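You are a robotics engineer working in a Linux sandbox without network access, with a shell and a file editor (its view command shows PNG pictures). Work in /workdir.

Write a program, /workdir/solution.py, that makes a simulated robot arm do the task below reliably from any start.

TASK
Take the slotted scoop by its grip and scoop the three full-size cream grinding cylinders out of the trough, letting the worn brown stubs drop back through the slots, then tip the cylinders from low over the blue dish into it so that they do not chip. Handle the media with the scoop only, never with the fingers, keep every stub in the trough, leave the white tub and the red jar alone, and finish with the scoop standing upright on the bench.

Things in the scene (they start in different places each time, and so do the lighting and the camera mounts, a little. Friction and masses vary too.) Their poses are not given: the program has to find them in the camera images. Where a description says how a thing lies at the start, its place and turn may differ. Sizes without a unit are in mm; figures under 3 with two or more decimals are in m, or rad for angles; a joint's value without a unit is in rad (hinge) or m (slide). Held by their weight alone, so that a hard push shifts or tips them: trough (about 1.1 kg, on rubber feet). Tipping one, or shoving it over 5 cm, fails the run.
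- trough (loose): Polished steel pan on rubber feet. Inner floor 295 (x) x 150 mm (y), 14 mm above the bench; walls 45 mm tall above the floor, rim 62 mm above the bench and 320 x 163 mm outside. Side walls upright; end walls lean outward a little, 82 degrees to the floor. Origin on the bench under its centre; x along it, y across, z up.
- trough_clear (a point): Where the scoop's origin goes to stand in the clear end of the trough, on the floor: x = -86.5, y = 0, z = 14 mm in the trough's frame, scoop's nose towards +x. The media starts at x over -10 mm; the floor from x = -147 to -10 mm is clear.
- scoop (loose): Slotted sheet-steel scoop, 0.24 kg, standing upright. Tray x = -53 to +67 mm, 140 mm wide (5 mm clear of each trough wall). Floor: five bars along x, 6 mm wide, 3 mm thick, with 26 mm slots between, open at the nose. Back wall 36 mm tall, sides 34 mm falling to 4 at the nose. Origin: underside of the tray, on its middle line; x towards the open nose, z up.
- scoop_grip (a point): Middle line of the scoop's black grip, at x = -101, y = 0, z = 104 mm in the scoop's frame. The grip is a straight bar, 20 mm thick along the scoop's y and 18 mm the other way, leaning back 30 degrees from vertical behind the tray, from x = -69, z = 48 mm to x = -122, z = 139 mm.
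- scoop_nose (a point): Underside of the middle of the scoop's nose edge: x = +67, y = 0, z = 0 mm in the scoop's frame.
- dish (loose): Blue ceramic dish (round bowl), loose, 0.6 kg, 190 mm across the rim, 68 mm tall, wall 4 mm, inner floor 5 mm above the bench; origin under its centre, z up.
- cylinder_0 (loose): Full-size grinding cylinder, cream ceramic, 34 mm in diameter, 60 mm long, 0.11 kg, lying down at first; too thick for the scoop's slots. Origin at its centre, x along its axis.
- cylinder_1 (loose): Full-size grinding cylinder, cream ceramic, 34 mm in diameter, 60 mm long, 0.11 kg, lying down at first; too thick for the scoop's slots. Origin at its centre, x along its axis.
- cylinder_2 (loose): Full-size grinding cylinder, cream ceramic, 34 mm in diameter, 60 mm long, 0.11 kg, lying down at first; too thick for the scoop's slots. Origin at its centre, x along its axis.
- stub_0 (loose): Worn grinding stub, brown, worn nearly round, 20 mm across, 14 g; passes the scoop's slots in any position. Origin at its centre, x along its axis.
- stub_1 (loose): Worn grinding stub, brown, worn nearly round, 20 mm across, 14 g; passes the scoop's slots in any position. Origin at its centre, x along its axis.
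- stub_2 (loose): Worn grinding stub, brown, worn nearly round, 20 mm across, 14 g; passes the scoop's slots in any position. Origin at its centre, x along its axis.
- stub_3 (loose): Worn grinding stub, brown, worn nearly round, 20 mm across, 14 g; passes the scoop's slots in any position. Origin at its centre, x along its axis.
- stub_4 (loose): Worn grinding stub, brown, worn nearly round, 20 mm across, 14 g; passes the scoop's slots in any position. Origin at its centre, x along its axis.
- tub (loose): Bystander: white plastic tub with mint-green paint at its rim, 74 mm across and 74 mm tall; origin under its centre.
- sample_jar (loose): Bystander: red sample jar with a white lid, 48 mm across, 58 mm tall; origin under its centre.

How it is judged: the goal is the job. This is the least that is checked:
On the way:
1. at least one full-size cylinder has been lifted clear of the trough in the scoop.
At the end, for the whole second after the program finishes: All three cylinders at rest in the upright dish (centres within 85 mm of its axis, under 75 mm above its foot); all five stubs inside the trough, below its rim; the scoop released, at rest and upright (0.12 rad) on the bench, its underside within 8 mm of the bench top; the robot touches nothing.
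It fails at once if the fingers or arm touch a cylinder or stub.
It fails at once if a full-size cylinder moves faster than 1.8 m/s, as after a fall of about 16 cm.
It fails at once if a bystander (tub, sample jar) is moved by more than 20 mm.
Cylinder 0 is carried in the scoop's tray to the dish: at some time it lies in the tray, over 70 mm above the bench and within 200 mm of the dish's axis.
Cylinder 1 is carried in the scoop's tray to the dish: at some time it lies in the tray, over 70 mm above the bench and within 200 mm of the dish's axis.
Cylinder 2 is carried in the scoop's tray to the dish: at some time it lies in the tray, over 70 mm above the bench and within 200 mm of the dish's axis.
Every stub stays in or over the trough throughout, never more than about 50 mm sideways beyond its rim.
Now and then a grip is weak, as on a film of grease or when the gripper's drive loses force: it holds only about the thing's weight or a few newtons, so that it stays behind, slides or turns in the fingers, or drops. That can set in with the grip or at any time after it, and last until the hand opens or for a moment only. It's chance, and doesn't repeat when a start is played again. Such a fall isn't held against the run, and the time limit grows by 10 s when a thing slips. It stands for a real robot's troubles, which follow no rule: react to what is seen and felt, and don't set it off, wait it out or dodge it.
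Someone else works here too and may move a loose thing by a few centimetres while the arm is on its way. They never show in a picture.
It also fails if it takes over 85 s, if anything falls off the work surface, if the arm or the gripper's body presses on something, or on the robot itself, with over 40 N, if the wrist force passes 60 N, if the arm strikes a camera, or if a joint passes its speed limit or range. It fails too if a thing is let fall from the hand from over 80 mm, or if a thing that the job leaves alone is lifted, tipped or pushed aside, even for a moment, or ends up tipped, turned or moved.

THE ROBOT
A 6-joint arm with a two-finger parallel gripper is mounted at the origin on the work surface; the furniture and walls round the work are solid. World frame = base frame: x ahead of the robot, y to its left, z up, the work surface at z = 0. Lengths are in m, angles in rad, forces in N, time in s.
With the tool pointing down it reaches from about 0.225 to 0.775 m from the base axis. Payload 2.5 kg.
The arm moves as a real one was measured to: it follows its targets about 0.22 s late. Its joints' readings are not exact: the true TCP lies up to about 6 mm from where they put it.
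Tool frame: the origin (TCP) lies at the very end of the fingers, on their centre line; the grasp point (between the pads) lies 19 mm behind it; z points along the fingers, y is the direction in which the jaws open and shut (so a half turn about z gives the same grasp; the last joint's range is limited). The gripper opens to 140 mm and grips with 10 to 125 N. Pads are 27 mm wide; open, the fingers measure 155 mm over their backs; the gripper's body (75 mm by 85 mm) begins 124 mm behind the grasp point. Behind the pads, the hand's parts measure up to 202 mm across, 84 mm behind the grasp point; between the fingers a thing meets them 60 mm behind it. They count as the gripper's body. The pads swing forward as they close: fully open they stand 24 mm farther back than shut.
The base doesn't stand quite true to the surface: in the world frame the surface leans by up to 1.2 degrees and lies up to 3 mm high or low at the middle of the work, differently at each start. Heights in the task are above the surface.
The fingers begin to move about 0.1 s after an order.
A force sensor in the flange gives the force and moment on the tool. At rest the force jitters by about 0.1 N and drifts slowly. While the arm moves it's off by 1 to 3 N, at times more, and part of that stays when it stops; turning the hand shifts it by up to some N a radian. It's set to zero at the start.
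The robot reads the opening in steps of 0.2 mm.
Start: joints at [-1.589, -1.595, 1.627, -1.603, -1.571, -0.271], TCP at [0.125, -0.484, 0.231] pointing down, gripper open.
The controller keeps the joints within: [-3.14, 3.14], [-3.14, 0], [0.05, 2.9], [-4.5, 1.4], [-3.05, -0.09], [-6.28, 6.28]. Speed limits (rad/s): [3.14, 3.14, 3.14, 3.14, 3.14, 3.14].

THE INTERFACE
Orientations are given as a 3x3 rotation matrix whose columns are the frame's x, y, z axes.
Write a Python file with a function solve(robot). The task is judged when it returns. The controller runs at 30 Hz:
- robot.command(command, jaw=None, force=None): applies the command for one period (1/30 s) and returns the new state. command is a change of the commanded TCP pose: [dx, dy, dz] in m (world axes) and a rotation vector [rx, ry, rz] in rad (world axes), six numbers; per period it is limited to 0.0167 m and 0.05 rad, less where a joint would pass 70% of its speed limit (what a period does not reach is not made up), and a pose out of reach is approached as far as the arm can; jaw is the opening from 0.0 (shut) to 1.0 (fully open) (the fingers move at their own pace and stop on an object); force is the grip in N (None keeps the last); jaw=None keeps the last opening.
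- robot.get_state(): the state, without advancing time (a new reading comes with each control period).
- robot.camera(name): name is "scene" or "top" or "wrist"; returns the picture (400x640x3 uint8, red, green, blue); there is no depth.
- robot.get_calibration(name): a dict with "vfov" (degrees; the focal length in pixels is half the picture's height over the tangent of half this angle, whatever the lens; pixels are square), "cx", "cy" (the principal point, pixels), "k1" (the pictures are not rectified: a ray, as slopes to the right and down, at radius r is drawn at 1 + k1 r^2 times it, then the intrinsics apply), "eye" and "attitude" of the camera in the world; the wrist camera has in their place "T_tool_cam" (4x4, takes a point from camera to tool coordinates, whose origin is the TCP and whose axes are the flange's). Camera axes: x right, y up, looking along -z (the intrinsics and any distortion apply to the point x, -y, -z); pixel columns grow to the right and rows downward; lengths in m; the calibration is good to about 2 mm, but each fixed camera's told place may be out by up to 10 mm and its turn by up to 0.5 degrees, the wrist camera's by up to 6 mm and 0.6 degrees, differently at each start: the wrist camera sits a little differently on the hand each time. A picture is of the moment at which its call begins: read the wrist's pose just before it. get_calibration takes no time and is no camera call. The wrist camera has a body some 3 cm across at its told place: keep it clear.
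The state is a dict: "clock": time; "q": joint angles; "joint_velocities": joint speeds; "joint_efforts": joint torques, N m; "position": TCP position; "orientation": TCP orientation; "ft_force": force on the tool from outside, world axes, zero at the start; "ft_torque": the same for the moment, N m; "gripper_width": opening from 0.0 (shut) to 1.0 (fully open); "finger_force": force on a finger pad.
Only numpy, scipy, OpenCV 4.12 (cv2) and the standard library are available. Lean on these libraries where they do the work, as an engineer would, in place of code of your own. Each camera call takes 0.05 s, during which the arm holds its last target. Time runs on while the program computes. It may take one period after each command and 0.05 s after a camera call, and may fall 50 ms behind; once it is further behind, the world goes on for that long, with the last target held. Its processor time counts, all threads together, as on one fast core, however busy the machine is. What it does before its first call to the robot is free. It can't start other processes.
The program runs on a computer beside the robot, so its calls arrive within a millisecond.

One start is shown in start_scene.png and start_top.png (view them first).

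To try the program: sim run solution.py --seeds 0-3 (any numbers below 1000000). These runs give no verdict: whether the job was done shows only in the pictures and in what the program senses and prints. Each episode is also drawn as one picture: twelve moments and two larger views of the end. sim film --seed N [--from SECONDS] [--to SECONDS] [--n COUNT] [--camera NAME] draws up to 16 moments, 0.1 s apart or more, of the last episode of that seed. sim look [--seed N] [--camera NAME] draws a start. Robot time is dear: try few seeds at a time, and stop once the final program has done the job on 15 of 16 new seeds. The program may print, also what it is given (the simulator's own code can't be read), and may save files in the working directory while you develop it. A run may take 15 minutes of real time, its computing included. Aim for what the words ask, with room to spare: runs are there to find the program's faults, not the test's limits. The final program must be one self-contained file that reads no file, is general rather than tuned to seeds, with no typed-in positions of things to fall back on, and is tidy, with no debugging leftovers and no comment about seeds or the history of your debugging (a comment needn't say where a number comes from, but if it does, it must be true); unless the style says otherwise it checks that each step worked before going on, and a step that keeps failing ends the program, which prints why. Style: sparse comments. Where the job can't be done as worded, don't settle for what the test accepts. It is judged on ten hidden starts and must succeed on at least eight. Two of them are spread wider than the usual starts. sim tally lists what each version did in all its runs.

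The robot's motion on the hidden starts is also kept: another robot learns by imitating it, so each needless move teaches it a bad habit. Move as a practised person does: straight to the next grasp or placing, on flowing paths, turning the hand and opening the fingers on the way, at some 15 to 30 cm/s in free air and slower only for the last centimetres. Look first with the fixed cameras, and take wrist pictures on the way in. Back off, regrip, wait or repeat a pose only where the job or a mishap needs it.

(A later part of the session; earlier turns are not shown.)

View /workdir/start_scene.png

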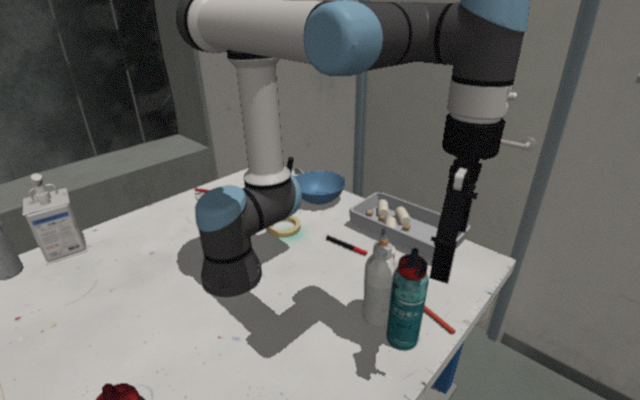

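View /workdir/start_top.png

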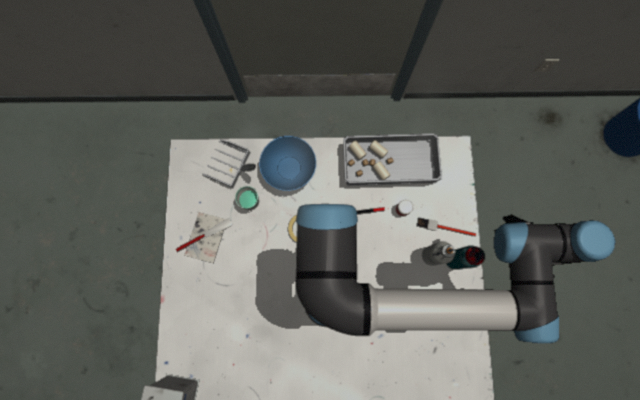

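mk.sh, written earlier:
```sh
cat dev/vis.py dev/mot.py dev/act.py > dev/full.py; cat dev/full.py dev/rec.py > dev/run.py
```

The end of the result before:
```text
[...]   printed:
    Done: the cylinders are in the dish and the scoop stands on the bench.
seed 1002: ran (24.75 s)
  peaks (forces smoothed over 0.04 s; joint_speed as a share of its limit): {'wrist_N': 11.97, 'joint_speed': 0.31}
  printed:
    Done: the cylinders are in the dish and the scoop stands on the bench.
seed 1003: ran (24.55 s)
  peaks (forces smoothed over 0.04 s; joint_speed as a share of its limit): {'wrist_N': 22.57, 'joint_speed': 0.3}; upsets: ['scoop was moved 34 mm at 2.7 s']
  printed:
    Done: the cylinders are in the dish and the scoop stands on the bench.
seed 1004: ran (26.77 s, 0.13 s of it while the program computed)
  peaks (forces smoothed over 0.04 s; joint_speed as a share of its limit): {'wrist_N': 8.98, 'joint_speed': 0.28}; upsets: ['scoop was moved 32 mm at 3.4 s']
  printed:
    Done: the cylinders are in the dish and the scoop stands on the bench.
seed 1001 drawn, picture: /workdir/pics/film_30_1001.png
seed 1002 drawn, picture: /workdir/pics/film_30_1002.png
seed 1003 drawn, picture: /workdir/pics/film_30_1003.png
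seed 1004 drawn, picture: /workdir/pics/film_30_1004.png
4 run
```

```bash
cd /workdir && cat > dev/ends.py <<'EOF'
import sys,cv2,glob,os,numpy as np
rows=[]
for s in sys.argv[1:]:
    im=cv2.imread(max(glob.glob(f'pics/film_*_{s}.png'),key=os.path.getmtime))
    sc=cv2.resize(im[450:675,900:1200],(600,450))
    r=np.hstack([im[675:],sc]);cv2.putText(r,s,(620,40),0,1,(0,255,255),2);rows.append(r)
cv2.imwrite('m.png',np.vstack(rows))
EOF
python3 dev/ends.py 1001 1002 1003 1004; sim tally | tail -2
```

View /workdir/m.png

View /workdir/pics/film_30_1001.png

```text
version 16, dev/runB.py: 1 runs, on seeds 105; peak wrist force 17 N, highest fall 35 mm, largest shift of a thing to be left alone 0 mm
version 17, solution.py as it stands: 4 runs, on seeds 1001-1004; peak wrist force 42 N, highest fall 39 mm, largest shift of a thing to be left alone 0 mm
```

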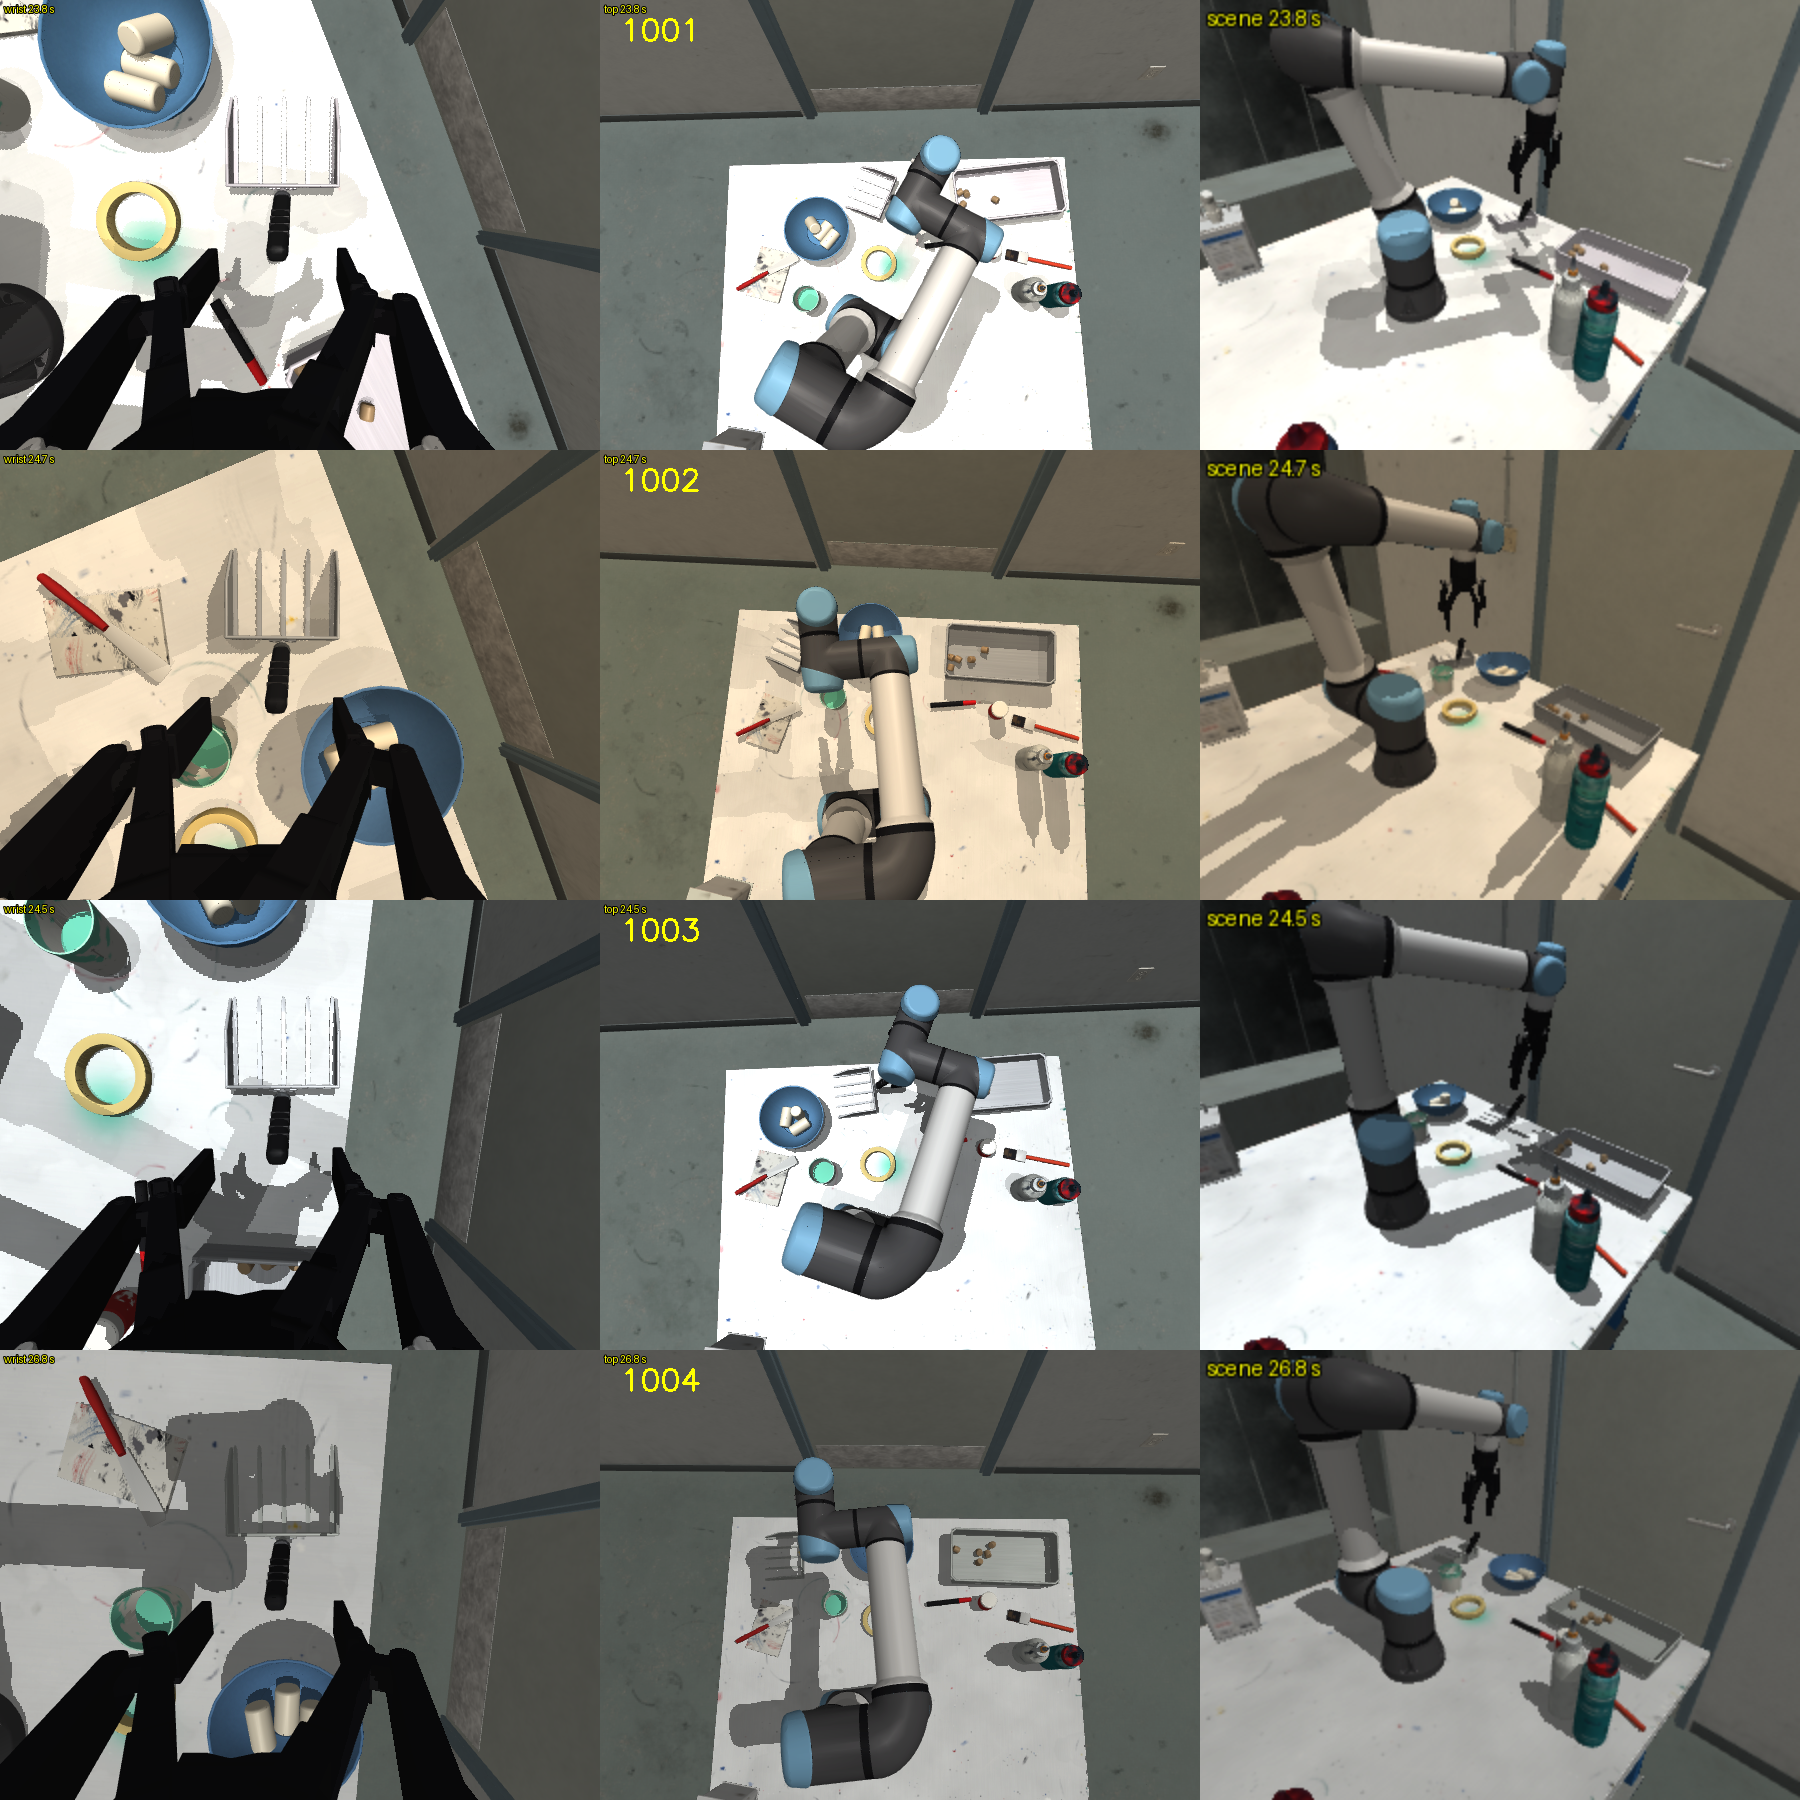

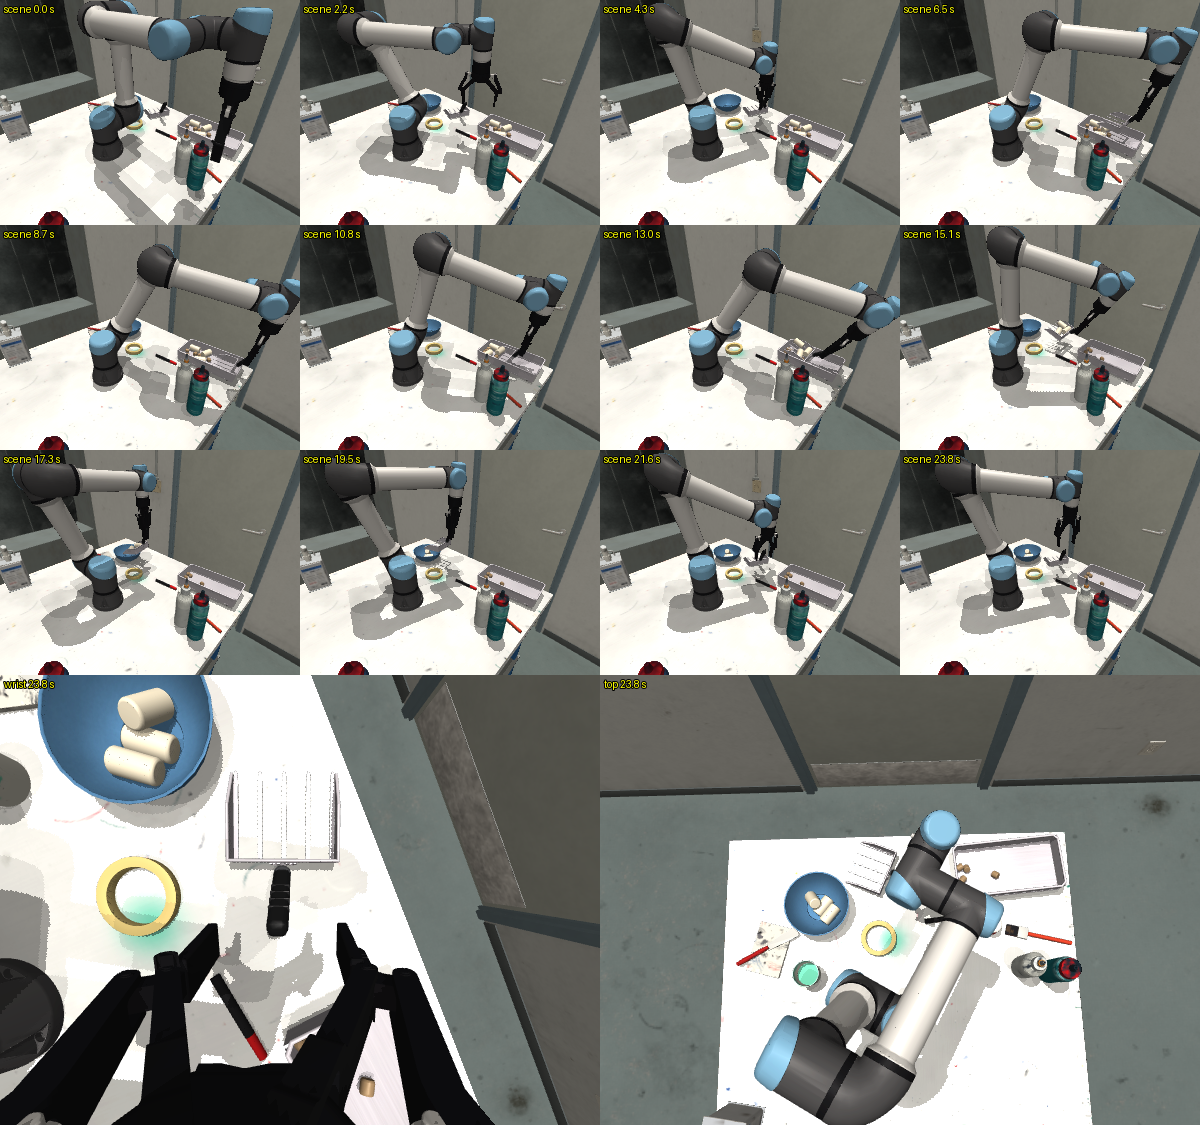

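```bash
cd /workdir && sh mk.sh && sim run dev/run.py --seeds 1001 && python3 dev/plot.py - 0 24 12; f=$(ls -t data/r_*.txt | head -1); grep -E "see_hold|watch_scoop" $f | cut -c1-120
```

View /workdir/m.png

```text
seed 1001: ran (24.35 s, 0.12 s of it while the program computed)
  peaks (forces smoothed over 0.04 s; joint_speed as a share of its limit): {'wrist_N': 17.9, 'joint_speed': 0.34}; upsets: ['scoop was moved 31 mm at 2.9 s']
  printed:
    8.70 enter_trough 0.01
    11.42 sweep [142.   -0.2  12.9  -0.    3.2  -0.1]
    12.78 cradle
    15.65 carry_to_dish 3.0 [2.965 2.917 2.936 2.951 2.933 2.987 2.902]
    Done: the cylinders are in the dish and the scoop stands on the bench.
    dish [1.42, 1.32, 1.85] final [458.4  83.1  -0.1  66.9   2.1   0.5] 0.389 0.955
    /workdir/data/r_660_22761
seed 1001 drawn, picture: /workdir/pics/film_31_1001.png
1 run
1.97 watch_scoop [437.2  73.1  -9.3  69.5  -1.1   0.5] 0.315 0.882
2.35 watch_scoop [438.3  71.4 -10.7  68.2   0.7   0.8] 0.372 0.878
2.67 watch_scoop [440.8  68.4  -3.5  67.5   0.9   0.5] 0.354 0.955
2.98 watch_scoop [458.4  95.7  -7.3  67.3   0.7   0.7] 0.401 0.955
3.30 watch_scoop [459.   94.3  -1.7  67.2   1.2   0.3] 0.417 0.955
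3.62 watch_scoop [458.8  94.4  -0.7  67.1   0.4   0.4] 0.409 0.955
4.20 see_hold [ 0.771 -1.659 -5.98   0.02  -0.04   0.793] 0.353 0.0
4.62 see_hold [ 0.616 -1.806 -6.406  0.022 -0.014  0.782] 0.399 0.0
5.00 see_hold [ 0.457 -1.954 -5.981  0.02  -0.04   0.77 ] 0.373 0.0
5.42 see_hold [ 0.218 -3.589 -1.53   0.017 -0.168  0.77 ] 0.36 0.0
5.80 see_hold [ 0.219 -3.743 -1.362  0.013 -0.168  0.785] 0.356 0.0
6.18 see_hold [ 0.508 -3.929 -0.001  0.012  0.082  0.846] 0.449 0.0
6.60 see_hold [ 0.668 -3.963  0.003  0.011  0.15   0.863] 0.406 0.0
6.92 see_hold [ 0.669 -3.978  0.025  0.01   0.15   0.846] 0.341 0.0
7.23 see_hold [ 0.53  -4.028  0.139  0.011  0.005  0.822] 0.325 0.0
7.55 see_hold [ 0.489 -3.981  0.139  0.009 -0.063  0.822] 0.332 0.0
8.73 see_hold [ 0.489 -4.029  0.249  0.008 -0.07   0.833] 0.387 0.0
9.15 see_hold [ 1.006 -4.155  0.794  0.008 -0.163  0.963] 0.394 0.0
9.57 see_hold [ 1.006 -4.155  0.822  0.009 -0.232  0.963] 0.404 0.0
9.98 see_hold [ 1.003 -3.99   0.935  0.012 -0.292  0.894] 0.405 0.0
10.40 see_hold [ 0.995 -3.975  0.935  0.012 -0.292  0.889] 0.401 0.0
10.82 see_hold [ 0.885 -3.93   0.885  0.011 -0.292  0.862] 0.394 0.0
11.23 see_hold [ 0.653 -3.933  0.861  0.011 -0.278  0.862] 0.401 0.0
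11.55 see_hold [ 0.646 -3.887  0.818  0.011 -0.234  0.806] 0.414 0.0
11.87 see_hold [ 0.631 -3.967  0.761  0.011 -0.215  0.905] 0.417 0.0
12.18 see_hold [ 0.093 -4.006 -0.056  0.012 -0.137  0.819] 0.44 0.0
12.50 see_hold [ 0.027 -4.016 -0.089  0.011  0.028  0.819] 0.511 0.0
12.78 see_hold [ 0.027 -4.016 -0.143  0.012  0.028  0.819] 0.455 0.0
13.03 see_hold [ 0.007 -4.058 -0.178  0.014  0.002  0.923] 0.452 0.0
13.28 see_hold [ 0.007 -4.074 -0.178  0.014  0.002  0.923] 0.419 0.0
13.60 see_hold [ 0.399 -4.33   0.992 -0.013  2.495  0.402] 0.43 0.0
13.92 see_hold [ 0.415 -4.392  1.335 -0.015  2.637  0.402] 0.442 0.0
14.23 see_hold [ 0.369 -4.393  1.337 -0.015  2.637  0.402] 0.462 0.0
14.55 see_hold [ 0.368 -4.298  1.322 -0.017  2.647  0.295] 0.415 0.0
14.87 see_hold [ 0.34  -4.295  1.266 -0.018  2.573  0.263] 0.407 0.0
15.18 see_hold [ 0.365 -4.295  1.141 -0.017  2.608  0.263] 0.412 0.0
15.50 see_hold [ 0.335 -4.325  1.143 -0.013  2.582  0.339] 0.438 0.0
15.92 see_hold [ 0.335 -4.372  1.143 -0.015  2.582  0.35 ] 0.462 0.0
16.33 see_hold [ 0.335 -4.503  1.115 -0.015  2.496  0.449] 0.459 0.0
16.75 see_hold [ 0.346 -4.537  1.099 -0.015  2.496  0.455] 0.442 0.0
17.13 see_hold [ 0.346 -4.553  1.099 -0.015  2.498  0.478] 0.381 0.0
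17.52 see_hold [ 0.284 -4.594  1.252 -0.015  2.519  0.478] 0.444 0.0
17.90 see_hold [ 0.137 -4.723  1.259 -0.019  2.598  0.434] 0.48 0.0
18.28 see_hold [-0.302 -4.724  0.959 -0.027  2.64   0.29 ] 0.492 0.0
18.40 see_hold [-0.304 -4.642  0.935 -0.029  2.644  0.199] 0.495 0.0
18.78 see_hold [-0.238 -4.623  0.937 -0.028  2.644  0.194] 0.485 0.0
19.20 see_hold [-0.213 -4.623  0.931 -0.028  2.655  0.199] 0.398 0.0
19.58 see_hold [ 0.007 -4.675  0.72  -0.025  2.679  0.278] 0.434 0.0
20.00 see_hold [ 0.001 -4.798  0.571 -0.024  2.729  0.292] 0.411 0.0
20.38 see_hold [-0.028 -4.675  0.413 -0.023  2.769  0.278] 0.392 0.0
20.77 see_hold [-0.079 -4.685  0.221 -0.024  2.769  0.255] 0.376 0.0
```

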